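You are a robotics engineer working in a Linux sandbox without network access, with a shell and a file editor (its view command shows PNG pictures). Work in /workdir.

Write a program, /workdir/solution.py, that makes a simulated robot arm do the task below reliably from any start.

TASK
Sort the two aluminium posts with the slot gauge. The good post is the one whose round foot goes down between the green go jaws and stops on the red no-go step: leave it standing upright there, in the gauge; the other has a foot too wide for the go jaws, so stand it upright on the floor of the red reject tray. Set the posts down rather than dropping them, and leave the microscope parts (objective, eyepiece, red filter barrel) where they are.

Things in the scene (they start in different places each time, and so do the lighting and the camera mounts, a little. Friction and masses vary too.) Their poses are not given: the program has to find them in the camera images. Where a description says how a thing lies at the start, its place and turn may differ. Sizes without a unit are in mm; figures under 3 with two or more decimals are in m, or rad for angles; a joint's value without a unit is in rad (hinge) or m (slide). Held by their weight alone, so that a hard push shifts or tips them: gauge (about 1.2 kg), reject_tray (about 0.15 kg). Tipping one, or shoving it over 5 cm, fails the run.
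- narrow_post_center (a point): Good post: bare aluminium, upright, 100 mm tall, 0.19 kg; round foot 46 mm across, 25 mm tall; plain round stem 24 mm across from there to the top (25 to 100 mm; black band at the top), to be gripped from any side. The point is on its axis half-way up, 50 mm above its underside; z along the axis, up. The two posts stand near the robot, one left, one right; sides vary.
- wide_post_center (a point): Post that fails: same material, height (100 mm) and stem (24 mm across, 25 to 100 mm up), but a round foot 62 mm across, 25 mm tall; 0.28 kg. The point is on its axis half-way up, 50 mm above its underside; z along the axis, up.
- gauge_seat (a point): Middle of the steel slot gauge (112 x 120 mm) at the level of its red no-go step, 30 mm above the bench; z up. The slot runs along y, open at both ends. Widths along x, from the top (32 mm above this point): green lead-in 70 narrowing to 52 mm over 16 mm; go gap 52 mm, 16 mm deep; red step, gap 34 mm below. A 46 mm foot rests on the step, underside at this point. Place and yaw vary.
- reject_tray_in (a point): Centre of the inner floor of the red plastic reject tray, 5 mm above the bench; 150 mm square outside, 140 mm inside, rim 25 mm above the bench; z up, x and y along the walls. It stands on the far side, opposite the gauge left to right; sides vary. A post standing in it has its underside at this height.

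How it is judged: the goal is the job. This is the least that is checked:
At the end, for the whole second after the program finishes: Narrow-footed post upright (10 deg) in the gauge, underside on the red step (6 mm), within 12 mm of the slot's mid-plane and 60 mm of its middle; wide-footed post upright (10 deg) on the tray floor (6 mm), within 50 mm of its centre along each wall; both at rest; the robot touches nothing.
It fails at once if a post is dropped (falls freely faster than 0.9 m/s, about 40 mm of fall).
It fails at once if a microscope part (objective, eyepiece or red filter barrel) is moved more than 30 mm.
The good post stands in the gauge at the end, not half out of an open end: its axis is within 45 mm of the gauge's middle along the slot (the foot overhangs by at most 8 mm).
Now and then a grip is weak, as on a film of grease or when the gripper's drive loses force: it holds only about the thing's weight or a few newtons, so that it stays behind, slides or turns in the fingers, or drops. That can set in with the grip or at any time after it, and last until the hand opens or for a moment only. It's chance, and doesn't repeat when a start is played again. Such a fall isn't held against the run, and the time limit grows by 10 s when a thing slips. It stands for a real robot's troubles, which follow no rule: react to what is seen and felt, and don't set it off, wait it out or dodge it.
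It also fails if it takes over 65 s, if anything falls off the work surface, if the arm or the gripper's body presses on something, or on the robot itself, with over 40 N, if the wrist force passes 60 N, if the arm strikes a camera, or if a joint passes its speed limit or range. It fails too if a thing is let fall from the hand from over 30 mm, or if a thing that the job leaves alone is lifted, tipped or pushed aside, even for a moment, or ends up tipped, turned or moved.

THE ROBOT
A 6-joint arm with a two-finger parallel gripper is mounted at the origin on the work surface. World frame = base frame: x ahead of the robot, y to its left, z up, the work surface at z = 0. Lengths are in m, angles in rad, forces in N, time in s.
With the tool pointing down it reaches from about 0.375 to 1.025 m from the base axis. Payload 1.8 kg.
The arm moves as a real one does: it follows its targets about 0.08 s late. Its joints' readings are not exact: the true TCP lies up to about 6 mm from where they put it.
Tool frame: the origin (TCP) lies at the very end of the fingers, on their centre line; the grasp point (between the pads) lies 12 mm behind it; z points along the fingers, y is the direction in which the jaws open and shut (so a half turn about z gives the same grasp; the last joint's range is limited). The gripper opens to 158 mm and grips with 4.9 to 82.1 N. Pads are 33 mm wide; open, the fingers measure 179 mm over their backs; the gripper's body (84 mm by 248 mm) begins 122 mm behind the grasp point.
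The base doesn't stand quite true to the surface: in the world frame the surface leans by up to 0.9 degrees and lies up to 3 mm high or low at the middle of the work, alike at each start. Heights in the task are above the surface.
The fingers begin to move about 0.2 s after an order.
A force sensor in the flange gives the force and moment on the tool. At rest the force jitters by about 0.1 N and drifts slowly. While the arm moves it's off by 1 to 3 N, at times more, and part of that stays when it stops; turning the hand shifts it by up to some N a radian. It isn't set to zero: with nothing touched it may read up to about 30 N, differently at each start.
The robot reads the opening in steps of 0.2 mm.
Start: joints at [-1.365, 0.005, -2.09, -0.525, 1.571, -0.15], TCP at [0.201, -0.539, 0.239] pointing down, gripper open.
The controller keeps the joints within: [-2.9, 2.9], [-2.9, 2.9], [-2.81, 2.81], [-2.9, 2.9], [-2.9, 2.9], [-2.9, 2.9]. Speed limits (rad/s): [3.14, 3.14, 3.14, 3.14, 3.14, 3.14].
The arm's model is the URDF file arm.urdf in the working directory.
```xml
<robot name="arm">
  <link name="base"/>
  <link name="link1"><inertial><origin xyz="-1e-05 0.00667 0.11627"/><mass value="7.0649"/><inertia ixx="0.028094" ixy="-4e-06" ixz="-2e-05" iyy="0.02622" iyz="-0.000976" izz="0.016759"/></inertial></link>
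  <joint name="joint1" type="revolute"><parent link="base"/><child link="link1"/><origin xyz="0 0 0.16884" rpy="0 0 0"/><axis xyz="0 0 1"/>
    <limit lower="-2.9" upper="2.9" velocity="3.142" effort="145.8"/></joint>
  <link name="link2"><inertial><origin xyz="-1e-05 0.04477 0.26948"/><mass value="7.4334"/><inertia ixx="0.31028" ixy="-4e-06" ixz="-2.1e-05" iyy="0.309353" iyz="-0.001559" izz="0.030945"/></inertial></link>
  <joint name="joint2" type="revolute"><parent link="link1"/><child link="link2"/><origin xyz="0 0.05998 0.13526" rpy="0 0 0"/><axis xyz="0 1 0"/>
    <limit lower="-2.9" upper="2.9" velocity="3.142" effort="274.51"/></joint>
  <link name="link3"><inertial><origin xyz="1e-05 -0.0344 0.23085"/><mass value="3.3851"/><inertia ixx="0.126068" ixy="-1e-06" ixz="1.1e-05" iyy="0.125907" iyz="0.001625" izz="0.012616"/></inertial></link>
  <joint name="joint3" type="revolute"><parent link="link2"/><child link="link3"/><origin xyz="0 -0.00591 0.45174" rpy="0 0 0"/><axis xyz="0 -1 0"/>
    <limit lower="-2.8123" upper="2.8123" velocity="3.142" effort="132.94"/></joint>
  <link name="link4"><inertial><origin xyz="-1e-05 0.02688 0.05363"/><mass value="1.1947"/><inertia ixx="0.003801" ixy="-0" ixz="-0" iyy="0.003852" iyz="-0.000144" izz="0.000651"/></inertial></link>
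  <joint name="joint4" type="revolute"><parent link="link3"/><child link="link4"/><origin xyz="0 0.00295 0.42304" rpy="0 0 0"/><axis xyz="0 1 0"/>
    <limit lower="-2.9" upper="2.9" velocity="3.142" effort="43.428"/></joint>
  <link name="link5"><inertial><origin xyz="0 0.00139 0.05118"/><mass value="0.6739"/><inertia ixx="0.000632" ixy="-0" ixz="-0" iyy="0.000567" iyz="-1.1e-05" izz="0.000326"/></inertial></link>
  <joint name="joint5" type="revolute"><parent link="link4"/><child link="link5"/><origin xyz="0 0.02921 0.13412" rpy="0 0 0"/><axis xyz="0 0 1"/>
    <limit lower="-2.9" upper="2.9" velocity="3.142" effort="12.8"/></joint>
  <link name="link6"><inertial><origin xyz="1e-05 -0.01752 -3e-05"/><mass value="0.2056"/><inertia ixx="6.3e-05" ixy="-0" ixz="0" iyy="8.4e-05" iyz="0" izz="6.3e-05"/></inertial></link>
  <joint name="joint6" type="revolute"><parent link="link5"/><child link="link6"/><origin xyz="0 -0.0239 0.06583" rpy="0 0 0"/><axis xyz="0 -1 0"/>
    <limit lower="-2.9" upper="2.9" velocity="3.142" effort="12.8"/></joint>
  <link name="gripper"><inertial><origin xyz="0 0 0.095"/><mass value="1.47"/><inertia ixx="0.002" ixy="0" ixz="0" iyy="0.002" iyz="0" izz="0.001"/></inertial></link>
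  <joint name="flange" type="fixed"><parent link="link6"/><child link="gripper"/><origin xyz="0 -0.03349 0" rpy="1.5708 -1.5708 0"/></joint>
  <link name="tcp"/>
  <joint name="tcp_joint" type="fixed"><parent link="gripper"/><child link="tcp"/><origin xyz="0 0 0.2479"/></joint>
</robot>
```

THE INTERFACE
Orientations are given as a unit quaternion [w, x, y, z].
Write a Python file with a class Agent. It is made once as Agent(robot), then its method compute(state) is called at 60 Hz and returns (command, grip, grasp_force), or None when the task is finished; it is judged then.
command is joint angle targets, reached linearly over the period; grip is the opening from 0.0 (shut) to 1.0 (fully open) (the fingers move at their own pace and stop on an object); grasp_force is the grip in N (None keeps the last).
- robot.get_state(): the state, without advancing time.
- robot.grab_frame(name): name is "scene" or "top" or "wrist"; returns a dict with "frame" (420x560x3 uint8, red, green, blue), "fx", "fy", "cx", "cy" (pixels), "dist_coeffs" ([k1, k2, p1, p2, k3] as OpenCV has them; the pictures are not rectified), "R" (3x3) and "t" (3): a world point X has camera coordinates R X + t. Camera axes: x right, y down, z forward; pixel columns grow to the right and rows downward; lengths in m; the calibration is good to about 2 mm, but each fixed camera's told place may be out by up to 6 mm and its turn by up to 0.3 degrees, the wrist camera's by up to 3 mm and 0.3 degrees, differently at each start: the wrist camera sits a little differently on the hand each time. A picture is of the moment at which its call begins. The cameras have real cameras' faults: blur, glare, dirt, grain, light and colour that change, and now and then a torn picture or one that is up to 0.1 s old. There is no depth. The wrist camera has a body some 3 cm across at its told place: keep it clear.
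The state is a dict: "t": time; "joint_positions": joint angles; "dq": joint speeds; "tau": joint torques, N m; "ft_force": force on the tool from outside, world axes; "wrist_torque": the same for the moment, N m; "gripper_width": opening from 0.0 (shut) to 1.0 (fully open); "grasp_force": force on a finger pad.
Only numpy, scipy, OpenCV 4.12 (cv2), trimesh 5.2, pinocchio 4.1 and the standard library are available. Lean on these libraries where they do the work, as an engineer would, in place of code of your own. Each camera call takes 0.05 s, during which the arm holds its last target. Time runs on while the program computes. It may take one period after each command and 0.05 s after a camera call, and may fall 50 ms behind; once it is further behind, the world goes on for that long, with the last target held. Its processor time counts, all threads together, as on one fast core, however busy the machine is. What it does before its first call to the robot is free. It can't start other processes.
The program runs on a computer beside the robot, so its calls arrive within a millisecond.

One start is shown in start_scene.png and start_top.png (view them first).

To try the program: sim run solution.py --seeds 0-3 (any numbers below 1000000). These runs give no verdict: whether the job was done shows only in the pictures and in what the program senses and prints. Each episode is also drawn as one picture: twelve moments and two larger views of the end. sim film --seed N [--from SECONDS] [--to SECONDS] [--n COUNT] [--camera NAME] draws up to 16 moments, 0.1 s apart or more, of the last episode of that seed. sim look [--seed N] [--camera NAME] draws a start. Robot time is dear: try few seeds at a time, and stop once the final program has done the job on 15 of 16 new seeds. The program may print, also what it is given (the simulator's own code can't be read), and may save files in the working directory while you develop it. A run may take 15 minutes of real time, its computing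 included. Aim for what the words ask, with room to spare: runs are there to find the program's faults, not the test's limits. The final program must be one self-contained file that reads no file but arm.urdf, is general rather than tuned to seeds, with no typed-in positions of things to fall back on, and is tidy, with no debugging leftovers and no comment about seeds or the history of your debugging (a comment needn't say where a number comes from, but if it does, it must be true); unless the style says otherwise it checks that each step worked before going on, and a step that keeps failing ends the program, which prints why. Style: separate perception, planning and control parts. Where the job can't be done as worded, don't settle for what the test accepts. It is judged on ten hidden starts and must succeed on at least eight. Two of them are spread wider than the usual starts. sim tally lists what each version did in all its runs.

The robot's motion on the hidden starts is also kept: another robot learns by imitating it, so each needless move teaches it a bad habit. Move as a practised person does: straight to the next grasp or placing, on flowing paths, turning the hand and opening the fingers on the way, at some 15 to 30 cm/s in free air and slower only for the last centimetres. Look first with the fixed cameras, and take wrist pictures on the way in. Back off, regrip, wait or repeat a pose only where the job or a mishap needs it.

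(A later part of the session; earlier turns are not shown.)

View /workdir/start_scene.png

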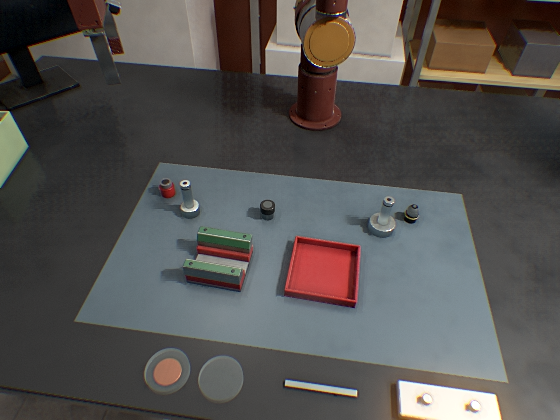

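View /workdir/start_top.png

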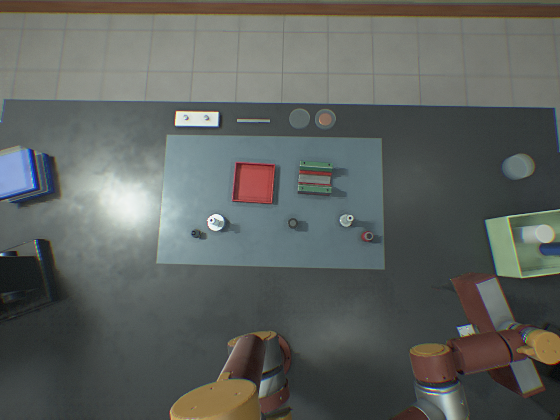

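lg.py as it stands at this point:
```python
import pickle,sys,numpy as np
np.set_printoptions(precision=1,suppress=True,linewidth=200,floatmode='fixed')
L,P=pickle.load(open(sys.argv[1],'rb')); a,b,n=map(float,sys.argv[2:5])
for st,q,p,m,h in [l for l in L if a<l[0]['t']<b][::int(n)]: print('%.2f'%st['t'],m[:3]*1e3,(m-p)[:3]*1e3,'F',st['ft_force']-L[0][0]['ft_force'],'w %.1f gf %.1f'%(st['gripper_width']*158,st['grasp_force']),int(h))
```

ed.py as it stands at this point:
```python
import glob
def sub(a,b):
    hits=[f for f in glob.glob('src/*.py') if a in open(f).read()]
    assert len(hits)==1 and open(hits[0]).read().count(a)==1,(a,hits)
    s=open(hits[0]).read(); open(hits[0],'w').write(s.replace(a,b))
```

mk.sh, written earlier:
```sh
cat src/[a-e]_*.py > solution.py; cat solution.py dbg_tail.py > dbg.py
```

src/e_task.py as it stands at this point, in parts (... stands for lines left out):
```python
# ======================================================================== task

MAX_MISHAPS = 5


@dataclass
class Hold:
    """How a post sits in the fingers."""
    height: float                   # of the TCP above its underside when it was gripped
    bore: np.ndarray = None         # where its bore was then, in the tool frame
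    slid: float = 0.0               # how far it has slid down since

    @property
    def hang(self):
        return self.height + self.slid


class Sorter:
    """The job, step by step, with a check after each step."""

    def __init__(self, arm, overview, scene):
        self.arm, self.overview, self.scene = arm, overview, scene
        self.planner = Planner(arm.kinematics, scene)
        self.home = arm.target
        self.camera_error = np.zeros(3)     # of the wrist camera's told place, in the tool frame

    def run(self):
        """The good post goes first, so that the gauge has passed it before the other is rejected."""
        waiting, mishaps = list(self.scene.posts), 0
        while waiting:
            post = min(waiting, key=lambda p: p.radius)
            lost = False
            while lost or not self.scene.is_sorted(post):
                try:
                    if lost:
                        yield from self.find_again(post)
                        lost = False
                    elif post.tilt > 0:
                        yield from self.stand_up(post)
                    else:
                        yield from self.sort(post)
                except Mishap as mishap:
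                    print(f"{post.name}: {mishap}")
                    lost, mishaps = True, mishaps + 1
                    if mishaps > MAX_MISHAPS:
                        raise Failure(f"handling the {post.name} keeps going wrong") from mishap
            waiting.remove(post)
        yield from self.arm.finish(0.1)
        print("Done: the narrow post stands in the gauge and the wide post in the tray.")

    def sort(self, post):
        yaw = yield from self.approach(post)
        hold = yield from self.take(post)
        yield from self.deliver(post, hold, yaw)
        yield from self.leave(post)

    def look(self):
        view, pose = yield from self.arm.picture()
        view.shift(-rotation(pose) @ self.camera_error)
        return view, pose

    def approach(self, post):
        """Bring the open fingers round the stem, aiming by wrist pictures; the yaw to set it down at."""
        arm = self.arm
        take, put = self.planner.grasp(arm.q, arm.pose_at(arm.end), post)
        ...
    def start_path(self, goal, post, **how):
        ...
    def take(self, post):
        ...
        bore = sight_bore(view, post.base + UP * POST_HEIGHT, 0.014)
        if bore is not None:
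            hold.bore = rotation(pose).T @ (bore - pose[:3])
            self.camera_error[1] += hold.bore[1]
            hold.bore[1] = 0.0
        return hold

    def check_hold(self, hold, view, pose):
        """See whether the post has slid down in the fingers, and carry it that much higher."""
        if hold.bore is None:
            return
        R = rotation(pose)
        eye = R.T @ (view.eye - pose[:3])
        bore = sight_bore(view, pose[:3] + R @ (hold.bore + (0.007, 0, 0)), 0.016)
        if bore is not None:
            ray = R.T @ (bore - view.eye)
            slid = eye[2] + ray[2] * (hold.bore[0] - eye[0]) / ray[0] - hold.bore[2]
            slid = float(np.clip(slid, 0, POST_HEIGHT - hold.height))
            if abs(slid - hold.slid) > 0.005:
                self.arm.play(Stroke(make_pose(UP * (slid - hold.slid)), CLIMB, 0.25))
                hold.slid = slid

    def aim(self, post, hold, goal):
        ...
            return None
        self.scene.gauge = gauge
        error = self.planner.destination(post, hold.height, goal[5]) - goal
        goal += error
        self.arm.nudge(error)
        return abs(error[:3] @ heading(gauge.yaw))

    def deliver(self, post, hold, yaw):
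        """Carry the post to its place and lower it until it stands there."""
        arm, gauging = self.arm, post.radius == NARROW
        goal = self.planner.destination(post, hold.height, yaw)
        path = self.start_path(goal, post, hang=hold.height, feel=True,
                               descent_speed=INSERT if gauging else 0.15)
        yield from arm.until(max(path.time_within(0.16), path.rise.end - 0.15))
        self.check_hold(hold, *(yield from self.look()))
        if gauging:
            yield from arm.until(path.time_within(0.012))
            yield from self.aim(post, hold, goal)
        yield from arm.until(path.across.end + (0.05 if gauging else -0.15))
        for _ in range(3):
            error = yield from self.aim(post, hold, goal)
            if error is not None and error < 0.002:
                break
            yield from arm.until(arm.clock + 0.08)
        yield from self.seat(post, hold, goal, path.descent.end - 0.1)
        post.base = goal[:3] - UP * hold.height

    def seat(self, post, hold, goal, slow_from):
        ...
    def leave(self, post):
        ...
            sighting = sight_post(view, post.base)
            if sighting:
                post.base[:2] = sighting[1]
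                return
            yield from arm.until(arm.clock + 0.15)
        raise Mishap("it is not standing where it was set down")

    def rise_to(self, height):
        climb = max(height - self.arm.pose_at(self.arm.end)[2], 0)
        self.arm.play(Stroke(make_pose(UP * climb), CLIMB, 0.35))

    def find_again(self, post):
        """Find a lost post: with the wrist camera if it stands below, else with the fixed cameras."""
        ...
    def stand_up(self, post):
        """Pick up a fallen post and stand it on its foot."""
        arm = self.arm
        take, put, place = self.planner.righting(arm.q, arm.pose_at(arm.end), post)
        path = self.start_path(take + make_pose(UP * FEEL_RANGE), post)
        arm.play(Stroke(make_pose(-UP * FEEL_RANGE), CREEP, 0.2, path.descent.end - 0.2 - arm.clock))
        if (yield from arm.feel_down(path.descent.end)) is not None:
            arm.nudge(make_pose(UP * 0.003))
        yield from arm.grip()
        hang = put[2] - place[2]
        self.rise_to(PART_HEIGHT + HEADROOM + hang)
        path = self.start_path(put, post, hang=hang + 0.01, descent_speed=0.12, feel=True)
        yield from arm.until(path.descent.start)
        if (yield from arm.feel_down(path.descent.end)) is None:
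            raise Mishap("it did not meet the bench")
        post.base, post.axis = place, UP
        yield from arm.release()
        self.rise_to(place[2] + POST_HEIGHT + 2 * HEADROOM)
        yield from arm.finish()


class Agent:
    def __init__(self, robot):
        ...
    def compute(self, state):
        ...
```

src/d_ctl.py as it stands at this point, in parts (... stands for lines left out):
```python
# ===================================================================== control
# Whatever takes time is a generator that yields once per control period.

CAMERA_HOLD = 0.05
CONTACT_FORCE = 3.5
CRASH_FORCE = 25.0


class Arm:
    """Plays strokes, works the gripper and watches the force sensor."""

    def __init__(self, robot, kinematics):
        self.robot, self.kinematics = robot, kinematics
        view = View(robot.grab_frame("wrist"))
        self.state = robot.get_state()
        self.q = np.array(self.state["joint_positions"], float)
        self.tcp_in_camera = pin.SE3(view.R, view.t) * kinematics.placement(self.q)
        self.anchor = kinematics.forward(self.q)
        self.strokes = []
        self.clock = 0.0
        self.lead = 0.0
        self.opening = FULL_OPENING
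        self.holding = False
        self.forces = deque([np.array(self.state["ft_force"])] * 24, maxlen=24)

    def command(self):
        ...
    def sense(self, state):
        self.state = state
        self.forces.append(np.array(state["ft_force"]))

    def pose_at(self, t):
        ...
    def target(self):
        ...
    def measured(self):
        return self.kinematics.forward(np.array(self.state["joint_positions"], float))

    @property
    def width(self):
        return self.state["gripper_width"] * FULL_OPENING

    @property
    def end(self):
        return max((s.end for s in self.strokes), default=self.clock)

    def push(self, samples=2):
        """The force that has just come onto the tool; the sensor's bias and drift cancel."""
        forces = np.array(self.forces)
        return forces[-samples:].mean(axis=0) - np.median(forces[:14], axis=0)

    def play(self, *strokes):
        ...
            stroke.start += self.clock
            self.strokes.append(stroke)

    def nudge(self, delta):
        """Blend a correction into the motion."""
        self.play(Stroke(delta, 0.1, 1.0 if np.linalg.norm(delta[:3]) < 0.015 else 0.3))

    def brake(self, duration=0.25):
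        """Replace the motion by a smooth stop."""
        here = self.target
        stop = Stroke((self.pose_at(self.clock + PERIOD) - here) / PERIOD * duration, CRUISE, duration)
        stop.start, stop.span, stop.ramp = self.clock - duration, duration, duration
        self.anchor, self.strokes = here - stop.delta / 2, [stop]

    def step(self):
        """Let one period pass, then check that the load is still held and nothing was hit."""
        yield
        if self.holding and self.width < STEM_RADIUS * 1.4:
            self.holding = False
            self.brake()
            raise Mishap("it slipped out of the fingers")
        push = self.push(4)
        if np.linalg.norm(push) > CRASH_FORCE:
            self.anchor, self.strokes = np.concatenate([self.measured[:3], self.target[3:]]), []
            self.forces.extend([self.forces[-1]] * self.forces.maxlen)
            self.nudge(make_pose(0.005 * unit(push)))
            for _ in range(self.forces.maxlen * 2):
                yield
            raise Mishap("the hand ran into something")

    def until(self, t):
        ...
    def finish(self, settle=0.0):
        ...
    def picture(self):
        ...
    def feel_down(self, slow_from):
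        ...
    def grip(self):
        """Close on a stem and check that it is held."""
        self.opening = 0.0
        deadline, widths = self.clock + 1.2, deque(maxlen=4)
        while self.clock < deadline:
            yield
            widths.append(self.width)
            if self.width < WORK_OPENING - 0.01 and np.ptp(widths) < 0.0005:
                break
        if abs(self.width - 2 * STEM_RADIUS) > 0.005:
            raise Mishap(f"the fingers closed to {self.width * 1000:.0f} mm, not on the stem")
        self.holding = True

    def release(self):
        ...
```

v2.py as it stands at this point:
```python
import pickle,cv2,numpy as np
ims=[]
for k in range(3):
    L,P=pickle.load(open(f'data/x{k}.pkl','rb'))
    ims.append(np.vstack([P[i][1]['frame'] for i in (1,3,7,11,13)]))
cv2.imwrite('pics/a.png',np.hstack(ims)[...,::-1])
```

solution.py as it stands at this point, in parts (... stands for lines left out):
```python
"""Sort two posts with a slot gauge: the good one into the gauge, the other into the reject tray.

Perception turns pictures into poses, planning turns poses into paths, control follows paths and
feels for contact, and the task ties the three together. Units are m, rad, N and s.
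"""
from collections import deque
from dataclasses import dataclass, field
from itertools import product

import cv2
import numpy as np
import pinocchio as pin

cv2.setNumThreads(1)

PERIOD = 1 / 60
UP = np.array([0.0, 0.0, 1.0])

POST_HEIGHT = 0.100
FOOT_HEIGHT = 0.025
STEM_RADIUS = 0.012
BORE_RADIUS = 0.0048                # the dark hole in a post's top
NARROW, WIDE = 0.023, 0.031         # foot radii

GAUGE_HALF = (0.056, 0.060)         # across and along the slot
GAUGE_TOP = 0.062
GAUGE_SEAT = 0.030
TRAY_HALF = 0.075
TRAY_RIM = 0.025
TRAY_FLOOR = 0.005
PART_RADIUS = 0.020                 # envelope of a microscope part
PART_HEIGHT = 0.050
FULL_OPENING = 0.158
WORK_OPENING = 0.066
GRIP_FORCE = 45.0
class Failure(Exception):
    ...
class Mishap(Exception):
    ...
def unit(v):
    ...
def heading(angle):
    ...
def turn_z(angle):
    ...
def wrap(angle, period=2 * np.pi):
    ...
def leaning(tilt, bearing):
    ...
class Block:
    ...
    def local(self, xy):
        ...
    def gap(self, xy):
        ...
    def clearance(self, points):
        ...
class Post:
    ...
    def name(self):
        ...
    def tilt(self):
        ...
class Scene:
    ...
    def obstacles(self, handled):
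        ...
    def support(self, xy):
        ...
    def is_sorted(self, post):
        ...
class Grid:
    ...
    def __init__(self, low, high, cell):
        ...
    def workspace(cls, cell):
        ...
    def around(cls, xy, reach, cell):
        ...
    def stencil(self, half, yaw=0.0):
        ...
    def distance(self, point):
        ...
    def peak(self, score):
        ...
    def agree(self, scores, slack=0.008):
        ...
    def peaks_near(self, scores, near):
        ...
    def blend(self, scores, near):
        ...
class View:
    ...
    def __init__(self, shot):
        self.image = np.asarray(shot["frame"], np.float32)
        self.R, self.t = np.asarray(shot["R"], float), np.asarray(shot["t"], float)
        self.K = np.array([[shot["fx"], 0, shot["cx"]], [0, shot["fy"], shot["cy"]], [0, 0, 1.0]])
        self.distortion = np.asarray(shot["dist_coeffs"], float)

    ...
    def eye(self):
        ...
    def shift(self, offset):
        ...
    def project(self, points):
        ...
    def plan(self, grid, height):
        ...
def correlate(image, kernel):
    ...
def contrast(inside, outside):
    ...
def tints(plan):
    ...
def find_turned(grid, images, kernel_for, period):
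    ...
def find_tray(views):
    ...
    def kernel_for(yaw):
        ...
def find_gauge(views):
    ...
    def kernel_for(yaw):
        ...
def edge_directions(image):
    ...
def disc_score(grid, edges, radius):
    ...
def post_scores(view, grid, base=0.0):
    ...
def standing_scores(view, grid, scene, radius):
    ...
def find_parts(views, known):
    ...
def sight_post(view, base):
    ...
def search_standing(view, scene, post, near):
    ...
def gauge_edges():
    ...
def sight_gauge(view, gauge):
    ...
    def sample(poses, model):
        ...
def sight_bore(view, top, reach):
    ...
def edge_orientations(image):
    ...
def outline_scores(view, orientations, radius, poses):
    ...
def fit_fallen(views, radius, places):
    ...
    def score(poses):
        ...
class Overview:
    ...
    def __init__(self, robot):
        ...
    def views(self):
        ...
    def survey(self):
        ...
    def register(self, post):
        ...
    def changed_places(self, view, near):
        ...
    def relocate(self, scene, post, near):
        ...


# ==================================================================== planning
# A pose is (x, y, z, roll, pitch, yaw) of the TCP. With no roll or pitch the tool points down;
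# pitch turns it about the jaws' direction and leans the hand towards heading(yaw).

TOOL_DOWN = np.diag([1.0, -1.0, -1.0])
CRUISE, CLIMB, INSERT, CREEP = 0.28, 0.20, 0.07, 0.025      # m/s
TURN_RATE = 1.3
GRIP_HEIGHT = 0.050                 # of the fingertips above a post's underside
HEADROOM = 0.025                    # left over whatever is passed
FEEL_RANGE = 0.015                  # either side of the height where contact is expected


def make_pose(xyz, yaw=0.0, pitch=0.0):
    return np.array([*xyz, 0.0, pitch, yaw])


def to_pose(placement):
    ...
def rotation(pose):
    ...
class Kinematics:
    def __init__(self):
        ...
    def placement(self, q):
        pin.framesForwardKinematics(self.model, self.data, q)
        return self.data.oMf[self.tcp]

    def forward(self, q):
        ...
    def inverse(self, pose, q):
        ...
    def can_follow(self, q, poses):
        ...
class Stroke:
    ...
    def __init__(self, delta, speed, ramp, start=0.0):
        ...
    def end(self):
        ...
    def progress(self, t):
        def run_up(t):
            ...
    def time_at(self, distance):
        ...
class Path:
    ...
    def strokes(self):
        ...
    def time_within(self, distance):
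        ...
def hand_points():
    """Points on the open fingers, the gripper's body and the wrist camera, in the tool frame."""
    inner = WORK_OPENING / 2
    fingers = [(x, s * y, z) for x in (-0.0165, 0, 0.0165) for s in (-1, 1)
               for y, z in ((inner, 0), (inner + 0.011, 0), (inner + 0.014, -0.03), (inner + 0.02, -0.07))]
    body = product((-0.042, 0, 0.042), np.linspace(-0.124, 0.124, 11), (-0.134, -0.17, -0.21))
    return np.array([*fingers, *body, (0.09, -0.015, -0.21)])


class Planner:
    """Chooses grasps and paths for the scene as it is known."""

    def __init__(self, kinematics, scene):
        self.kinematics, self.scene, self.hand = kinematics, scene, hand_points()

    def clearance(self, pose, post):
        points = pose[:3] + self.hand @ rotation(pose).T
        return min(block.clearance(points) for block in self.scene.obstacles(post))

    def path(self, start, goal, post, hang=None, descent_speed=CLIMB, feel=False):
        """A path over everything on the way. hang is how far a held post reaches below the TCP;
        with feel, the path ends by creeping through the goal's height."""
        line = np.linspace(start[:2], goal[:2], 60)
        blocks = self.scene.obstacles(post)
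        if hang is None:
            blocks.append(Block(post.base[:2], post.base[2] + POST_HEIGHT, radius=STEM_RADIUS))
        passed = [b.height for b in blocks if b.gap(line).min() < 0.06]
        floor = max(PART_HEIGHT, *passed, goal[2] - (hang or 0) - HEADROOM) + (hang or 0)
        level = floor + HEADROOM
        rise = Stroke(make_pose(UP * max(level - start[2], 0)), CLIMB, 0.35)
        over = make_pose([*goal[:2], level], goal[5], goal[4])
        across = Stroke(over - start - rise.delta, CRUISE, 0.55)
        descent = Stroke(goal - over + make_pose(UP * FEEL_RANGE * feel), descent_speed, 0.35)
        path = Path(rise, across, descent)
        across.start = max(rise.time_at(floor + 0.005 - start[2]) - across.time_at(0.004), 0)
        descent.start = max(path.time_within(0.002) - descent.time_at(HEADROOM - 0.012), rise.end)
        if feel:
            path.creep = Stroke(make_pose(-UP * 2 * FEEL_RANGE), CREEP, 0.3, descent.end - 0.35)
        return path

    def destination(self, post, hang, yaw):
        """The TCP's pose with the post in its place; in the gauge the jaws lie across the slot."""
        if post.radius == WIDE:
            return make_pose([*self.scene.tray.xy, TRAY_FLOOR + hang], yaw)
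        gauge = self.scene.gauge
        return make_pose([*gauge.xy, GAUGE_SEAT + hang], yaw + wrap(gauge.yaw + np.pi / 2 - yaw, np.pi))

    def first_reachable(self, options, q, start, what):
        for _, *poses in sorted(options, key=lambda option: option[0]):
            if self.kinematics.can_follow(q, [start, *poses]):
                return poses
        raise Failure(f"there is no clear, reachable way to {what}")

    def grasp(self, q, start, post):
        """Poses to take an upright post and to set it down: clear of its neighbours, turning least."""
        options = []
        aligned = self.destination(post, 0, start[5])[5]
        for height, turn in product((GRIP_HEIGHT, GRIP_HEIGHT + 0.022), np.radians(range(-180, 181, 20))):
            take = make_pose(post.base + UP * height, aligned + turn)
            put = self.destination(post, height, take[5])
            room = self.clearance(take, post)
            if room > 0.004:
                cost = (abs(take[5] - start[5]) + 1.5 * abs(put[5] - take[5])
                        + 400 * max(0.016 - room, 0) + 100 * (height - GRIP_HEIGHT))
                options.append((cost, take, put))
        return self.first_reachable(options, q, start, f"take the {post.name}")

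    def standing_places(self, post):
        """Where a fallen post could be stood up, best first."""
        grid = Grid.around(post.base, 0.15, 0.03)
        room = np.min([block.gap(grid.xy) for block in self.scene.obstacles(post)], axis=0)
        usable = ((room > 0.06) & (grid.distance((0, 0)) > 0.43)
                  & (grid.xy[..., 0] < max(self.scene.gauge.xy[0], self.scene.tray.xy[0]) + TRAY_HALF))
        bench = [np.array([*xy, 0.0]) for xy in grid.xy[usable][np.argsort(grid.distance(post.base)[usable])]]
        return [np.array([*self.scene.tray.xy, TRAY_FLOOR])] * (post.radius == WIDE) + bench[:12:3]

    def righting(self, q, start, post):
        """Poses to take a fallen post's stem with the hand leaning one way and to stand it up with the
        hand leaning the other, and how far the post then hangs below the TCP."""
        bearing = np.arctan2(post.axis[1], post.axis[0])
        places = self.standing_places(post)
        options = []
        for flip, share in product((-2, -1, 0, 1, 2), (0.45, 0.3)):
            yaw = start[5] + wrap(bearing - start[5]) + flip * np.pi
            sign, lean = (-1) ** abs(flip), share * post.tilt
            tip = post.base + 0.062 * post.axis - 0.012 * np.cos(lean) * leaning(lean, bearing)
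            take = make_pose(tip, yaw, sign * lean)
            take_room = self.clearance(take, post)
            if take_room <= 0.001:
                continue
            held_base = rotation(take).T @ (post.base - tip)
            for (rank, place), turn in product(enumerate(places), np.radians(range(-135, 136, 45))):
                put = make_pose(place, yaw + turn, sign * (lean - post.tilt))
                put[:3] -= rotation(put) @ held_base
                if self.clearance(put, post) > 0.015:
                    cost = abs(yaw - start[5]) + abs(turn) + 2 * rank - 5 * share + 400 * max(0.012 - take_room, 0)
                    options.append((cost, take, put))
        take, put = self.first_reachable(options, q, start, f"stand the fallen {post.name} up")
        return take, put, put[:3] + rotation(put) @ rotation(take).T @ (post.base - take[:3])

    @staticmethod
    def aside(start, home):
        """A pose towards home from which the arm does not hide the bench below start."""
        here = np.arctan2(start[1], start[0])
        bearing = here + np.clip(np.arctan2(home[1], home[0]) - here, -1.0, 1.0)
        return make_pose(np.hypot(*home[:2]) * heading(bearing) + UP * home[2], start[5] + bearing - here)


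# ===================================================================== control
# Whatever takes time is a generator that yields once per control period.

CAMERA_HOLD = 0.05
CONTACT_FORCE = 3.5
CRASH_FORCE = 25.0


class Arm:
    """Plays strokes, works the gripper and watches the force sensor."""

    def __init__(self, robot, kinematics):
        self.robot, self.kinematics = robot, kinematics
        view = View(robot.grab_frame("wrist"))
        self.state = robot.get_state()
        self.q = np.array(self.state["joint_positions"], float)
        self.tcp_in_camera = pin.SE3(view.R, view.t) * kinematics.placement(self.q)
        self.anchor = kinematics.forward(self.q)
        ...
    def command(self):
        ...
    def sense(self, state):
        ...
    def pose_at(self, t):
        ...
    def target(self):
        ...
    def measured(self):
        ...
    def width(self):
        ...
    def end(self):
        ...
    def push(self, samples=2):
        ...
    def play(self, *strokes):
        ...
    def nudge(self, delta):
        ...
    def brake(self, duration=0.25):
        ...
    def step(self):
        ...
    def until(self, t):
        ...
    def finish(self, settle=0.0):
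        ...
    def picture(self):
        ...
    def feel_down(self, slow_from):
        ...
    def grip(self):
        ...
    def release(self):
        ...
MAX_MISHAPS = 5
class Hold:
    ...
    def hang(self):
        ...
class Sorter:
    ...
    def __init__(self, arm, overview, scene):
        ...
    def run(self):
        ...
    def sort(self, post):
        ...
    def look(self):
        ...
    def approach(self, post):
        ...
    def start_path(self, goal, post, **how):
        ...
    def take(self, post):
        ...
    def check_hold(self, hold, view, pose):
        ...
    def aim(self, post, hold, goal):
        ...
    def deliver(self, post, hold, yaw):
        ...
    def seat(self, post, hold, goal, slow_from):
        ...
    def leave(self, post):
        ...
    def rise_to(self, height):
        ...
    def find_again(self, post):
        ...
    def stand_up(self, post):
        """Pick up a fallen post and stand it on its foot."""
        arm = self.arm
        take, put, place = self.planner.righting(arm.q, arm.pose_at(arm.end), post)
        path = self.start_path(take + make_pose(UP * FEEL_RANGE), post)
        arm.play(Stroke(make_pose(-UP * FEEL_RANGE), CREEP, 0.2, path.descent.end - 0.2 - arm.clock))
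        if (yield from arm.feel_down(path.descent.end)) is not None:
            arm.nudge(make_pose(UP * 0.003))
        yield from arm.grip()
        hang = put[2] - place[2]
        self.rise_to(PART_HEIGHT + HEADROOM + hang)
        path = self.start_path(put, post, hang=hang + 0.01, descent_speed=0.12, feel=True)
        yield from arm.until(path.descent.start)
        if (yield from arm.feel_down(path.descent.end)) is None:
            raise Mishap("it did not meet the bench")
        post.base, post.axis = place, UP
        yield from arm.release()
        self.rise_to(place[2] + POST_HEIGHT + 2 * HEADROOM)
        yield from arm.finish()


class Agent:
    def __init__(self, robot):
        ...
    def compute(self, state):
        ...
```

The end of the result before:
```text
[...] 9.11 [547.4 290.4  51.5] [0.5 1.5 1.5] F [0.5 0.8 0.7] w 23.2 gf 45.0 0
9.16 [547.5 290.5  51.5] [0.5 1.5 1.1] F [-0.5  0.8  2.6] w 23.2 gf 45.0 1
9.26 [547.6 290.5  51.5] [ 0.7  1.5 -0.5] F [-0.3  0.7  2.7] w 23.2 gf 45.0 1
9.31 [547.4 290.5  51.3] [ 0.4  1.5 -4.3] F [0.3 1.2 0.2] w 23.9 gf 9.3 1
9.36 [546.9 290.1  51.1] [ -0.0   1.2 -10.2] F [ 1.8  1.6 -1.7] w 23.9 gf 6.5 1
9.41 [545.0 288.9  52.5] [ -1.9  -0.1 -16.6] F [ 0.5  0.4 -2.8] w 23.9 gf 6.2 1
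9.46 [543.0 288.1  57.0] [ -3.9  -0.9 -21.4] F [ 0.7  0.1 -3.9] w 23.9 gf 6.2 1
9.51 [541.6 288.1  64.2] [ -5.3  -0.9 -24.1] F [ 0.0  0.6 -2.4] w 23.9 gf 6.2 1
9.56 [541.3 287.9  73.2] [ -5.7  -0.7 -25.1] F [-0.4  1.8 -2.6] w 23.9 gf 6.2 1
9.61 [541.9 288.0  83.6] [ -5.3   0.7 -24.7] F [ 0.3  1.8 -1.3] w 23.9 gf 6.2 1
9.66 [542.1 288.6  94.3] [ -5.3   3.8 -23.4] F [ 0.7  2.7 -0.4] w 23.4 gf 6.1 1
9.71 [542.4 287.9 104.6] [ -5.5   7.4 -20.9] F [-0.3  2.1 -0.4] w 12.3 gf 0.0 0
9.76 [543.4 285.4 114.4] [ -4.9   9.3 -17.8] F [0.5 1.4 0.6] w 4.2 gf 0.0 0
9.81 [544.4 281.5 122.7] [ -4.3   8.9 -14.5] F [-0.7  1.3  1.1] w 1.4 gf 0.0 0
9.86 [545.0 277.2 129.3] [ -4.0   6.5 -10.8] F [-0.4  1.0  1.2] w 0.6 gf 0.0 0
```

```bash
cd /workdir; python lg.py data/r16796590.pkl 2.3 3.7 5;  python lg.py data/r16796590.pkl 5.1 7.6 4
```

```text
2.31 [ 425.9 -176.0  139.3] [-13.3 -18.7   7.3] F [ 0.2  4.6 -0.0] w 65.9 gf 0.0 0
2.39 [ 434.5 -157.8  132.8] [-12.9 -13.3   4.7] F [ 0.7  3.7 -1.3] w 65.9 gf 0.0 0
2.52 [ 447.0 -137.6  124.8] [-7.7 -4.3  9.3] F [2.7 6.4 0.7] w 65.9 gf 0.0 0
2.61 [ 452.6 -133.7  118.8] [-4.4 -2.5 17.3] F [-0.7  4.2  1.7] w 65.9 gf 0.0 0
2.69 [ 458.5 -133.2  108.2] [-0.6 -2.3 23.1] F [-0.1  2.6  2.6] w 65.9 gf 0.0 0
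2.83 [ 458.4 -132.2   79.9] [-5.0 -1.3 18.6] F [-5.2  1.4  0.2] w 65.9 gf 0.0 0
2.91 [ 463.2 -132.2   65.8] [-2.8 -1.3 12.8] F [1.0 3.3 0.3] w 65.9 gf 0.0 0
2.99 [ 464.2 -130.8   54.9] [-3.4  0.1  4.7] F [ 1.5  5.8 -2.3] w 65.9 gf 0.0 0
3.08 [ 465.0 -131.2   50.8] [-3.1 -0.3  0.8] F [ 0.2  3.1 -0.9] w 65.9 gf 0.0 0
3.16 [ 466.0 -130.5   50.3] [-2.2  0.4  0.3] F [-0.3  3.3  0.3] w 65.9 gf 0.0 0
3.24 [ 466.6 -130.5   50.4] [-1.6  0.4  0.4] F [-0.0  3.6 -0.0] w 65.9 gf 0.0 0
3.33 [ 467.0 -130.4   50.3] [-1.2  0.5  0.3] F [0.3 3.3 0.2] w 51.8 gf 0.0 0
3.41 [ 467.7 -130.5   50.4] [-0.5  0.4  0.4] F [0.6 3.7 0.2] w 28.7 gf 0.0 0
3.49 [ 468.1 -130.7   50.4] [-0.1  0.2  0.4] F [-0.5  4.1  1.9] w 23.2 gf 45.0 1
3.62 [ 468.3 -130.8   50.4] [ 0.2  0.1 -2.5] F [-0.3  4.1  1.5] w 23.2 gf 45.0 1
5.11 [610.2  77.3 136.4] [-10.9 -16.6   2.2] F [ 0.2  4.4 -3.0] w 23.2 gf 45.0 1
5.17 [618.5  89.4 135.2] [ -8.0 -12.3   4.3] F [ 0.8  5.2 -1.3] w 23.2 gf 45.0 1
5.29 [626.8 104.1 128.4] [-4.8 -4.7  5.2] F [ 2.7  6.8 -1.3] w 23.2 gf 45.0 1
5.36 [627.2 106.8 122.7] [-6.0 -3.2  4.2] F [-1.7  3.6 -2.3] w 23.2 gf 45.0 1
5.42 [629.5 109.0 117.7] [-5.3 -1.3  3.8] F [-0.6  4.0 -2.9] w 23.2 gf 45.0 1
5.49 [632.1 109.5 113.7] [-4.2 -1.0  4.6] F [ 0.6  3.6 -2.4] w 23.2 gf 45.0 1
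5.61 [635.6 109.6 106.2] [-2.5 -1.4  5.1] F [ 0.3  3.7 -2.6] w 23.2 gf 45.0 1
5.67 [637.1 110.1 102.3] [-1.2 -1.1  5.1] F [ 0.7  3.2 -1.1] w 23.2 gf 45.0 1
5.74 [638.1 110.4  98.3] [-0.2 -0.8  4.3] F [ 0.4  2.6 -1.8] w 23.2 gf 45.0 1
5.81 [639.1 110.7  95.3] [ 0.8 -0.5  3.7] F [ 0.2  3.6 -2.3] w 23.2 gf 45.0 1
5.88 [640.5 110.8  93.9] [ 2.2 -0.4  4.0] F [-0.5  2.8 -1.8] w 23.2 gf 45.0 1
5.94 [641.0 111.6  92.4] [2.7 0.4 4.2] F [-0.8  4.1 -1.7] w 23.2 gf 45.0 1
6.01 [640.7 111.4  90.6] [2.4 0.2 4.1] F [-0.2  3.0 -2.2] w 23.2 gf 45.0 1
6.08 [640.3 111.1  88.7] [ 2.0 -0.1  3.8] F [ 0.2  3.0 -2.1] w 23.2 gf 45.0 1
6.14 [639.7 111.4  86.6] [1.4 0.2 3.4] F [ 0.1  3.4 -3.0] w 23.2 gf 45.0 1
6.21 [639.2 111.2  84.5] [0.9 0.0 3.0] F [ 0.3  3.7 -2.2] w 23.2 gf 45.0 1
6.28 [639.0 111.1  82.6] [ 0.7 -0.1  2.8] F [-0.3  2.9 -1.8] w 23.2 gf 45.0 1
6.34 [638.8 111.3  80.8] [0.5 0.1 2.6] F [-0.4  3.1 -1.9] w 23.2 gf 45.0 1
6.41 [638.7 111.2  79.1] [ 0.4 -0.0  2.6] F [ 0.5  2.9 -1.9] w 23.2 gf 45.0 1
6.47 [639.1 111.3  77.9] [0.8 0.1 1.7] F [-0.9  2.8  0.6] w 23.2 gf 45.0 0
6.54 [640.1 111.4  77.9] [1.9 0.2 0.5] F [0.0 3.6 3.0] w 23.2 gf 45.0 0
6.61 [640.0 111.3  77.9] [1.7 0.1 0.5] F [-0.3  3.5  2.3] w 23.2 gf 45.0 0
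6.67 [639.9 111.3  77.8] [1.6 0.1 0.5] F [0.2 3.0 1.0] w 24.3 gf 0.1 0
6.74 [639.2 111.2  77.0] [ 0.9 -0.0 -0.3] F [-0.4  3.5 -0.3] w 37.4 gf 0.0 0
6.81 [639.0 111.3  77.0] [ 0.7  0.1 -1.0] F [-0.5  3.5 -0.1] w 55.4 gf 0.0 0
6.92 [637.8 111.0  76.7] [-0.5 -0.2 -9.7] F [1.0 3.4 0.2] w 65.1 gf 0.0 0
6.99 [634.2 110.9  78.1] [ -4.0  -0.3 -18.3] F [ 1.2  3.3 -2.6] w 65.7 gf 0.0 0
7.06 [632.2 111.0  85.6] [ -6.1  -0.2 -23.4] F [-1.0  2.8 -1.8] w 65.9 gf 0.0 0
7.12 [633.4 111.0  98.4] [ -4.9  -0.2 -23.9] F [ 0.4  2.5 -2.3] w 65.9 gf 0.0 0
7.19 [634.8 111.0 112.9] [ -3.1  -0.3 -22.1] F [ 0.3  2.3 -0.4] w 65.9 gf 0.0 0
7.26 [635.4 111.2 126.8] [ -0.7  -0.3 -18.4] F [-0.0  4.0  0.6] w 65.9 gf 0.0 0
7.33 [635.0 111.1 139.0] [  3.3  -1.0 -12.7] F [2.1 3.3 1.6] w 65.9 gf 0.0 0
7.39 [632.5 111.8 148.0] [ 8.5 -1.4 -6.5] F [-0.1  2.5  0.1] w 65.9 gf 0.0 0
7.46 [629.1 112.8 155.0] [16.3 -1.8 -0.0] F [2.1 4.0 1.8] w 65.9 gf 0.0 0
7.53 [619.8 113.9 157.3] [21.3 -2.8  2.3] F [2.8 2.6 2.7] w 65.9 gf 0.0 0
7.59 [603.1 115.8 154.5] [21.5 -3.2 -0.5] F [-0.4  2.7  0.5] w 65.9 gf 0.0 0
```

```bash
cd /workdir; python - <<'E'
from ed import sub
sub('''feels for contact, and the task ties the three together. Units are m, rad, N and s.
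''','''feels for contact, and the task ties the three together. Units are m, rad, N and s, and all poses
are in the bench frame: the world frame, levelled to the work surface.
''')
sub('''UP = np.array([0.0, 0.0, 1.0])
''','''UP = np.array([0.0, 0.0, 1.0])
# The bench frame in the world. Its lean is measured from the heights at which posts touch down;
# its height is taken to be zero in the middle of the work.
BENCH = pin.SE3(pin.rpy.rpyToMatrix(-0.0128, -0.0043, 0.0), -0.0024 * UP)
''')
sub('''        self.R, self.t = np.asarray(shot["R"], float), np.asarray(shot["t"], float)
''','''        R = np.asarray(shot["R"], float)
        self.R, self.t = R @ BENCH.rotation, R @ BENCH.translation + shot["t"]
''')
sub("        return self.data.oMf[self.tcp]","        return BENCH.actInv(self.data.oMf[self.tcp])")
sub("FEEL_RANGE = 0.015  ","FEEL_RANGE = 0.009  ")
sub('''        descent = Stroke(goal - over + make_pose(UP * FEEL_RANGE * feel), descent_speed, 0.35)
        path = Path(rise, across, descent)
        across.start = max(rise.time_at(floor + 0.005 - start[2]) - across.time_at(0.004), 0)
        descent.start = max(path.time_within(0.002) - descent.time_at(HEADROOM - 0.012), rise.end)
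        if feel:
            path.creep = Stroke(make_pose(-UP * 2 * FEEL_RANGE), CREEP, 0.3, descent.end - 0.35)
        return path
''','''        across.start = max(rise.time_at(floor + 0.005 - start[2]) - across.time_at(0.004), 0)
        down = [Stroke(goal - over, CLIMB, 0.35)] if feel is None else set_down(level - goal[2], feel)
        path = Path(rise, across, *down)
        delay = max(path.time_within(0.002) - path.descent.time_at(HEADROOM - 0.015), rise.end)
        for stroke in down:
            stroke.start += delay
        return path
''')
sub('''hang=None, descent_speed=CLIMB, feel=False):''','''hang=None, feel=None):''')
sub('''        with feel, the path ends by creeping through the goal's height."""''','''        feel, if given, is the speed of a descent that ends by feeling for contact."""''')
sub('''@dataclass
class Path:''','''def set_down(depth, speed):
    """Strokes that go down briskly, then creep through the depth where contact is expected."""
    descent = Stroke(make_pose(-UP * max(depth - FEEL_RANGE, 0)), speed, 0.35)
    return [descent, Stroke(make_pose(-UP * 2 * FEEL_RANGE), CREEP, 0.25, descent.end - descent.ramp * 0.8)]


@dataclass
class Path:''')
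sub('''    def first_reachable(''','''    def can_rest(self, post, xy):
        """Whether a carried post can be stood here and gripped anew."""
        return (np.linalg.norm(xy - post.base[:2]) < 0.004
                or min(block.gap(xy) for block in self.scene.obstacles(post)) > 0.05)

    def first_reachable(''')
sub('''CRASH_FORCE = 25.0
''','''CRASH_FORCE = 25.0
BRAKE_TIME = 0.25
''')
sub('''        self.holding = False
        self.forces =''','''        self.holding = False
        self.squeeze = deque([0.0], maxlen=3)
        self.forces =''')
sub('''        self.state = state
''','''        self.state = state
        self.squeeze.append(state["grasp_force"])
''')
sub('''    @property
    def end(self):
        return max(''','''    @property
    def grip_is_weak(self):
        return max(self.squeeze) < 0.75 * GRIP_FORCE

    @property
    def braking_way(self):
        return (self.pose_at(self.clock + PERIOD) - self.target) / PERIOD * BRAKE_TIME / 2

    @property
    def end(self):
        return max(''')
s=open('src/d_ctl.py').read(); a=s.index("    def brake("); b=s.index("    def step(")
open('src/d_ctl.py','w').write(s[:a]+'''    def brake(self):
        """Replace the motion by a smooth stop: the second half of a stroke at the present speed."""
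        stop = Stroke(2 * self.braking_way, CRUISE, BRAKE_TIME, self.clock - BRAKE_TIME)
        stop.span = stop.ramp = BRAKE_TIME
        self.anchor, self.strokes = self.target - stop.delta / 2, [stop]

'''+s[b:])
s=open('src/e_task.py').read(); a=s.index("    def deliver("); b=s.index("    def rise_to(")
open('src/e_task.py','w').write(s[:a]+'''    def carry_until(self, post, t):
        """Carry on to time t; False if the grip is felt to weaken where the post can be stood down."""
        arm = self.arm
        while arm.clock < t:
            yield from arm.step()
            if arm.grip_is_weak and self.planner.can_rest(post, (arm.target + arm.braking_way)[:2]):
                return False
        return True

    def deliver(self, post, hold, yaw):
        """Carry the post to its place and lower it until it stands there; False if cut short."""
        arm, gauging = self.arm, post.radius == NARROW
        goal = self.planner.destination(post, hold.height, yaw)
        path = self.start_path(goal, post, hang=hold.height, feel=INSERT if gauging else LOWER)
        if not (yield from self.carry_until(post, max(path.time_within(0.16), path.rise.end - 0.15))):
            return False
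        self.check_hold(hold, *(yield from self.look()))
        if not (yield from self.carry_until(post, path.time_within(0.012))):
            return False
        yield from self.aim(post, hold, goal)
        for _ in range(3 if gauging else 0):
            yield from arm.until(max(path.across.end + 0.05, arm.clock + 0.08))
            error = yield from self.aim(post, hold, goal)
            if error is not None and error < 0.002:
                break
        yield from self.seat(post, hold, goal, path.descent.end - 0.1)
        post.base = goal[:3] - UP * hold.height
        return True

    def seat(self, post, hold, goal, slow_from):
        """Lower to contact; if the foot catches on the way, ease off, aim anew and lower again.
        A post that is held too weakly to be felt landing is left to the check after letting go."""
        arm = self.arm
        for _ in range(4):
            push = yield from arm.feel_down(slow_from)
            above = arm.measured[2] - goal[2]
            if above < FEEL_RANGE:
                return
            hold.slid = self.slide(hold, *(yield from self.look()))
            if push is not None:
                if above - hold.slid < FEEL_RANGE:
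                    return
                arm.nudge(make_pose(UP * 0.006))
                yield from arm.finish(0.1)
                error = yield from self.aim(post, hold, goal)
                if post.radius == NARROW and (error is None or error < 0.0015):
                    across = heading(self.scene.gauge.yaw)
                    arm.nudge(make_pose(0.003 * np.sign(push @ across) * across))
                yield from arm.finish(0.2)
            depth = arm.target[2] - goal[2] + FEEL_RANGE
            arm.play(Stroke(make_pose(-UP * depth), CREEP, 0.2))
        raise Failure(f"the {post.name} does not go down to its place")

    def rest(self, post, hold):
        """Stop, stand the post on the bench below, and open the fingers round its stem."""
        arm = self.arm
        arm.brake()
        hold.slid = self.slide(hold, *(yield from self.look()))
        stop = arm.pose_at(arm.end)
        post.base = np.array([*stop[:2], self.scene.support(stop[:2])])
        grip_level = post.base[2] + hold.height
        descent, creep = set_down(stop[2] - grip_level - hold.slid, INSERT)
        arm.play(descent, creep)
        yield from arm.feel_down(descent.end)
        yield from arm.release()
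        arm.nudge(make_pose(UP * (grip_level - arm.pose_at(arm.end)[2])))
        yield from arm.finish()

    def leave(self, post):
        """Let go, rise clear of the stem and see on the way that the post stays standing."""
        arm = self.arm
        yield from arm.release()
        self.rise_to(post.base[2] + POST_HEIGHT + HEADROOM)
        for _ in range(4):
            yield from arm.until(arm.clock + 0.2)
            view, _ = yield from self.look()
            sighting = sight_post(view, post.base)
            if sighting and sighting[0] == post.radius:
                post.base[:2] = sighting[1]
                return
        raise Mishap("it is not standing where it was set down")

'''+s[b:])
s=open('src/e_task.py').read(); a=s.index("    def check_hold("); b=s.index("    def aim(")
open('src/e_task.py','w').write(s[:a]+'''    @staticmethod
    def slide(hold, view, pose):
        """How far the post has slid down in the fingers, from the line of sight to its bore."""
        if hold.bore is None:
            return hold.slid
        R = rotation(pose)
        bore = sight_bore(view, pose[:3] + R @ (hold.bore + (0.007, 0, 0)), 0.016)
        if bore is None:
            return hold.slid
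        eye, ray = R.T @ (view.eye - pose[:3]), R.T @ (bore - view.eye)
        slid = eye[2] + ray[2] * (hold.bore[0] - eye[0]) / ray[0] - hold.bore[2]
        return float(np.clip(slid, 0, POST_HEIGHT - hold.height))

    def check_hold(self, hold, view, pose):
        """Carry the post higher by as much as it has slid down."""
        slid = self.slide(hold, view, pose)
        if abs(slid - hold.slid) > 0.004:
            self.arm.play(Stroke(make_pose(UP * (slid - hold.slid)), CLIMB, 0.25))
            hold.slid = slid

'''+s[b:])
sub('''
    @property
    def hang(self):
        return self.height + self.slid
''','')
sub('''        hold = yield from self.take(post)
        yield from self.deliver(post, hold, yaw)
        yield from self.leave(post)
''','''        hold = yield from self.take(post)
        while not (yield from self.deliver(post, hold, yaw)):
            self.note(post, "the grip went weak")
            yield from self.rest(post, hold)
            hold = yield from self.take(post)
        yield from self.leave(post)

    def note(self, post, mishap):
        print(f"{post.name}: {mishap}")
        self.mishaps += 1
        if self.mishaps > MAX_MISHAPS:
            raise Failure(f"handling the {post.name} keeps going wrong")
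''')
sub('''                    print(f"{post.name}: {mishap}")
                    lost, mishaps = True, mishaps + 1
                    if mishaps > MAX_MISHAPS:
                        raise Failure(f"handling the {post.name} keeps going wrong") from mishap
''','''                    self.note(post, mishap)
                    lost = True
''')
sub("waiting, mishaps = list(self.scene.posts), 0","waiting = list(self.scene.posts)")
sub("        self.home = arm.target\n","        self.home = arm.target\n        self.mishaps = 0\n")
sub("MAX_MISHAPS = 5","MAX_MISHAPS = 7")
sub("CRUISE, CLIMB, INSERT, CREEP = 0.28, 0.20, 0.07, 0.025      # m/s","CRUISE, CLIMB, LOWER, INSERT, CREEP = 0.28, 0.20, 0.15, 0.07, 0.025     # speeds")
sub("descent_speed=0.12, feel=True)","feel=LOWER)")
sub('''        path = self.start_path(take + make_pose(UP * FEEL_RANGE), post)
        arm.play(Stroke(make_pose(-UP * FEEL_RANGE), CREEP, 0.2, path.descent.end - 0.2 - arm.clock))
''','''        path = self.start_path(take + make_pose(UP * FEEL_RANGE), post, feel=LOWER)
        yield from arm.until(path.across.end)
''')
sub('''            if self.width < WORK_OPENING - 0.01 and np.ptp(widths) < 0.0005:
''','''            if min(self.squeeze) > 0.5 and np.ptp(widths) < 0.0005 or self.width < STEM_RADIUS:
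''')
E
cat > fault_tail.py <<'E'


# ---- fault injection (development only)
_B=Agent
class Agent(_B):
    n=0; t0=None; was=False; over=False
    def compute(s,st):
        r=super().compute(st)
        if r is None: return r
        h=s.arm.holding
        if h and not s.was:
            s.n+=1; s.t0=st['t']
        s.was=h; q,g,f=r
        for n,kind,a,b in FAULTS:
            if n==s.n and h and a<st['t']-s.t0<b:
                if kind=='weak': f=5.0
                if kind=='open': g=0.0255/0.158
        return q,g,f
_sort=Sorter.sort; toppled=set()
def sort(s,post):
    if post.radius in TOPPLE and post not in toppled:
        toppled.add(post); arm=s.arm
        yield from s.approach(post)
        yield from arm.finish()
        arm.play(Stroke(make_pose(UP*0.035),0.2,0.3)); yield from arm.finish()
        d=heading(arm.target[5]+np.pi/2)*TOPPLE[post.radius]
        arm.play(Stroke(make_pose(d*0.11),0.3,0.2)); yield from arm.finish(0.3)
        raise Mishap('toppled by the test')
    yield from _sort(s,post)
Sorter.sort=sort
E
cat > ft.sh <<'E'
# usage: ft.sh seeds faults topple
sh mk.sh; (cat dbg.py; echo "FAULTS=$2; TOPPLE=$3"; cat fault_tail.py) > fault.py; sim run fault.py --seeds $1 | grep -v 'bore.*\[-[67]\.'
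E
sh ft.sh 10 "[(1,'weak',0.1,9),(2,'open',0.5,0.58),(3,'weak',1.9,9)]" "{}"; sh ft.sh 7 "[]" "{NARROW:1,WIDE:1}"
```

```text
seed 10: ran (23.09 s, 0.24 s of it while the program computed)
  peaks (forces smoothed over 0.04 s; joint_speed as a share of its limit): {'wrist_N': 6.46, 'joint_speed': 0.33}
  printed:
    2.94 sight_post #3 0.023 [ 8.0 -1.0] [0.87, 0.3] 7ms
    3.19 sight_post #4 0.023 [ 0.0 -1.0] [0.77, 0.18] 7ms
    3.91 sight_bore #5 [-0.7 -3.3  0.0] [0.79] 8ms
    narrow post: the grip went weak
    4.83 contact [-2.3  0.8  5.5] [511.7  -0.8  51.4] trk [-0.6 -0.5 -2.5] 0.43
    5.78 sight_bore #7 [-1.1 -0.3 -0.0] [0.8] 9ms
    narrow post: the grip went weak
    6.54 sight_bore #8 [-2.5 -0.6 -0.0] [0.79] 7ms
    7.86 contact [-1.1 -0.1  5.7] [558.9  52.9  69.4] trk [-0.8 -1.1 -3.1] 0.01
    9.09 sight_bore #9 [0.0 0.4 0.0] [0.81] 10ms
    10.29 sight_gauge #11 [-0.1  4.1] 2.1 [] 12ms
    10.59 sight_gauge #12 [-1.2  0.1] -0.3 [] 7ms
    11.41 contact [-1.7  0.4  4.3] [658.7 172.4  79.9] trk [-0.5 -0.4 -2.5] 0.41
    11.91 sight_post #13 0.023 [3.0 0.0] [0.69, 0.36] 11ms
    12.97 sight_post #14 0.031 [4.0 3.0] [0.27, 0.85] 7ms
    13.22 sight_post #15 0.031 [ 0.0 -2.0] [0.25, 0.68] 8ms
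    14.09 sight_bore #16 [ 0.0  0.4 -0.0] [0.71] 11ms
    wide post: the grip went weak
    15.51 contact None [548.4 289.0  41.8] trk [-0.8 -1.1 -0.8] 0.81
    16.86 sight_bore #18 [3.2 0.1 0.0] [0.72] 7ms
    20.68 contact [-1.8  1.5  6.6] [ 612.5 -315.8   55.9] trk [-0.6 -1.1 -3.0] 0.39
    21.19 sight_post #21 0.031 [ 1.0 -3.0] [0.41, 0.79] 8ms
    Done: the narrow post stands in the gauge and the wide post in the tray.
    data/r17011369.pkl min grip 0.0
seed 10 drawn, picture: /workdir/pics/film_29_10.png
1 run
seed 7: ran (22.61 s, 0.38 s of it while the program computed)
  peaks (forces smoothed over 0.04 s; joint_speed as a share of its limit): {'wrist_N': 5.38, 'joint_speed': 0.34}
  printed:
    3.47 sight_post #3 0.023 [9.0 1.0] [0.88, 0.33] 8ms
    3.72 sight_post #4 0.023 [-1.0 -1.0] [0.8, 0.26] 11ms
    narrow post: toppled by the test
    6.22 search_standing #5 [458.8 184.2   0.0] [0.89] 81ms
    6.97 sight_post #6 0.023 [0.0 1.0] [0.8, 0.17] 7ms
    7.22 sight_post #7 0.023 [1.0 0.0] [0.8, 0.29] 7ms
    7.93 sight_bore #8 [-0.4 -2.0  0.0] [0.87] 11ms
    9.85 sight_gauge #10 [4.6 1.9] 1.5 [] 15ms
    10.17 sight_gauge #11 [0.4 0.1] -0.6 [] 11ms
    10.88 contact [-1.6  0.7  4.0] [ 666.3 -107.2   82.3] trk [-0.1 -1.0 -2.7] 0.32
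    11.38 sight_post #12 0.023 [3.0 0.0] [0.68, 0.5] 7ms
    12.85 sight_post #13 0.031 [ 8.0 -1.0] [0.25, 0.91] 11ms
    13.10 sight_post #14 0.031 [1.0 1.0] [0.35, 0.88] 11ms
    wide post: toppled by the test
    15.90 search_standing #15 [ 500.9 -242.8    0.0] [0.84] 106ms
    16.12 sight_post #16 0.031 [ 0.0 -0.0] [0.34, 0.84] 13ms
    16.38 sight_post #17 0.031 [0.0 0.0] [0.34, 0.84] 7ms
    17.09 sight_bore #18 [ 0.6 -1.1  0.0] [0.89] 7ms
    20.19 contact [-2.3  0.1  7.2] [675.3 132.0  56.2] trk [-0.1 -0.9 -2.8] 0.37
    20.71 sight_post #21 0.031 [ 2.0 -2.0] [0.33, 0.81] 11ms
    Done: the narrow post stands in the gauge and the wide post in the tray.
    data/r17028234.pkl min grip 45.0
seed 7 drawn, picture: /workdir/pics/film_30_7.png
1 run
```

```bash
cd /workdir; python - <<'E'
s=open('fault_tail.py').read(); a=s.index("        yield from arm.finish()\n        arm.play"); b=s.index("        raise Mishap('topp")
s=s[:a]+'''        yield from arm.grip()
        pitch,turn,*off=TOPPLE[post.radius]
        arm.play(Stroke(make_pose(UP*0.08),0.2,0.3)); yield from arm.finish()
        d=np.zeros(3)
        if off:
            b=getattr(s.scene,off[0]); d[:2]=b.xy+(turn_z(b.yaw)@[off[1],off[2],0])[:2]-arm.target[:2]
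        arm.play(Stroke(make_pose(d,turn,pitch),0.25,0.5)); yield from arm.finish(0.4)
        arm.play(Stroke(make_pose(-UP*0.11),0.05,0.3)); yield from arm.feel_down(arm.clock+0.4)
        yield from arm.release(); yield from arm.finish(0.8)
        s.rise_to(0.19); yield from arm.finish()
        arm.play(Stroke(make_pose(0*UP,-turn,-pitch),0.25,0.5)); yield from arm.finish()
'''+s[b:]
open('fault_tail.py','w').write(s)
E
sh ft.sh 7 "[]" "{NARROW:(0.8,0),WIDE:(-1.0,0)}"
```

```text
seed 7: ran (17.09 s, 1.24 s of it while the program computed)
  peaks (forces smoothed over 0.04 s; joint_speed as a share of its limit): {'wrist_N': 5.05, 'joint_speed': 0.43}
  printed:
    3.48 sight_post #3 0.023 [9.0 1.0] [0.88, 0.34] 12ms
    3.73 sight_post #4 0.023 [-1.0 -1.0] [0.8, 0.26] 12ms
    8.62 contact [-0.6 -0.1  4.2] [459.7 186.0  65.5] trk [-4.5 -0.3 -2.8] 1.58
    narrow post: toppled by the test
    12.14 search_standing #5 None [0.32] 79ms
    14.71 fit_fallen #7 [455.6 161.6  11.2] [104.7 248.9] 0.49 [] 595ms
    Stopped: there is no clear, reachable way to stand the fallen narrow post up.
    data/r17441418.pkl min grip 45.0
seed 7 drawn, picture: /workdir/pics/film_31_7.png
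1 run
```

```bash
cd /workdir; cat > t4.py <<'E'
import pickle,sys
exec(open('solution.py').read())
np.set_printoptions(precision=3,suppress=True,linewidth=200)
rows=[]
for fn in sys.argv[1:]:
  L,P=pickle.load(open(f'data/r{fn}.pkl','rb'))
  class R:
    i=0
    def grab_frame(s,n): s.i+=1; return P[s.i-1][2]
  r=R(); o=Overview(r); sc=o.survey(); N=sc.posts[1]
  N.base[:2]=sight_post(View(P[4][2]),N.base)[1]; o.register(N); print(o.offsets[:,:2].ravel(),[p.xy for p in sc.parts])
  for i in [i for i,p in enumerate(P) if p[0]=='top'][1:]:
    j=max(k for k in range(i) if P[k][0]=='wrist'); t=float(P[j][1]); near=[l for l in L if l[0]['t']<=t][-1][3][:2]
    r.i=i; V=o.views(); pl=o.changed_places(V[0],near)
    res={rad:fit_fallen(V,rad,pl) for rad in (NARROW,WIDE)}; print(fn,i,res)
    rad=max(res,key=lambda k:res[k][1]); pose=res[rad][0]; ax=leaning(*pose[3:]); u=unit(np.cross(ax,UP)); w=np.cross(ax,u); a=np.linspace(0,6.28,40)[:,None]
    row=[]
    for v,h in zip(V+[View(P[j][2])],(30,40,130)):
        c=np.array(v.project(pose[:3])); k=250/h; M=np.array([[k,0,250-k*c[0]],[0,k,250-k*c[1]]]); im=cv2.warpAffine(v.image,M,(500,500),flags=cv2.INTER_CUBIC).clip(0,255).astype(np.uint8)
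        for rr,l in ((rad,-.05),(rad,-.025),(.012,.05)):
            px=np.stack(v.project(pose[:3]+l*ax+rr*(np.cos(a)*u+np.sin(a)*w)),-1); cv2.polylines(im,[((px-c)*k+250).astype(np.int32)],1,(255,255,0))
        row.append(im)
    rows.append(np.hstack(row))
cv2.imwrite('pics/a.png',np.vstack(rows)[...,::-1])
E
python t4.py 17441418
```

View /workdir/pics/a.png

```text
[ 0.007  0.001  0.009 -0.001] [array([0.468, 0.336]), array([ 0.428, -0.32 ]), array([0.564, 0.008])]
17441418 6 {0.023: (array([0.457, 0.161, 0.012, 1.835, 4.341]), 0.4876851148383562), 0.031: (array([0.461, 0.154, 0.02 , 1.881, 4.076]), 0.4115146592605946)}
```

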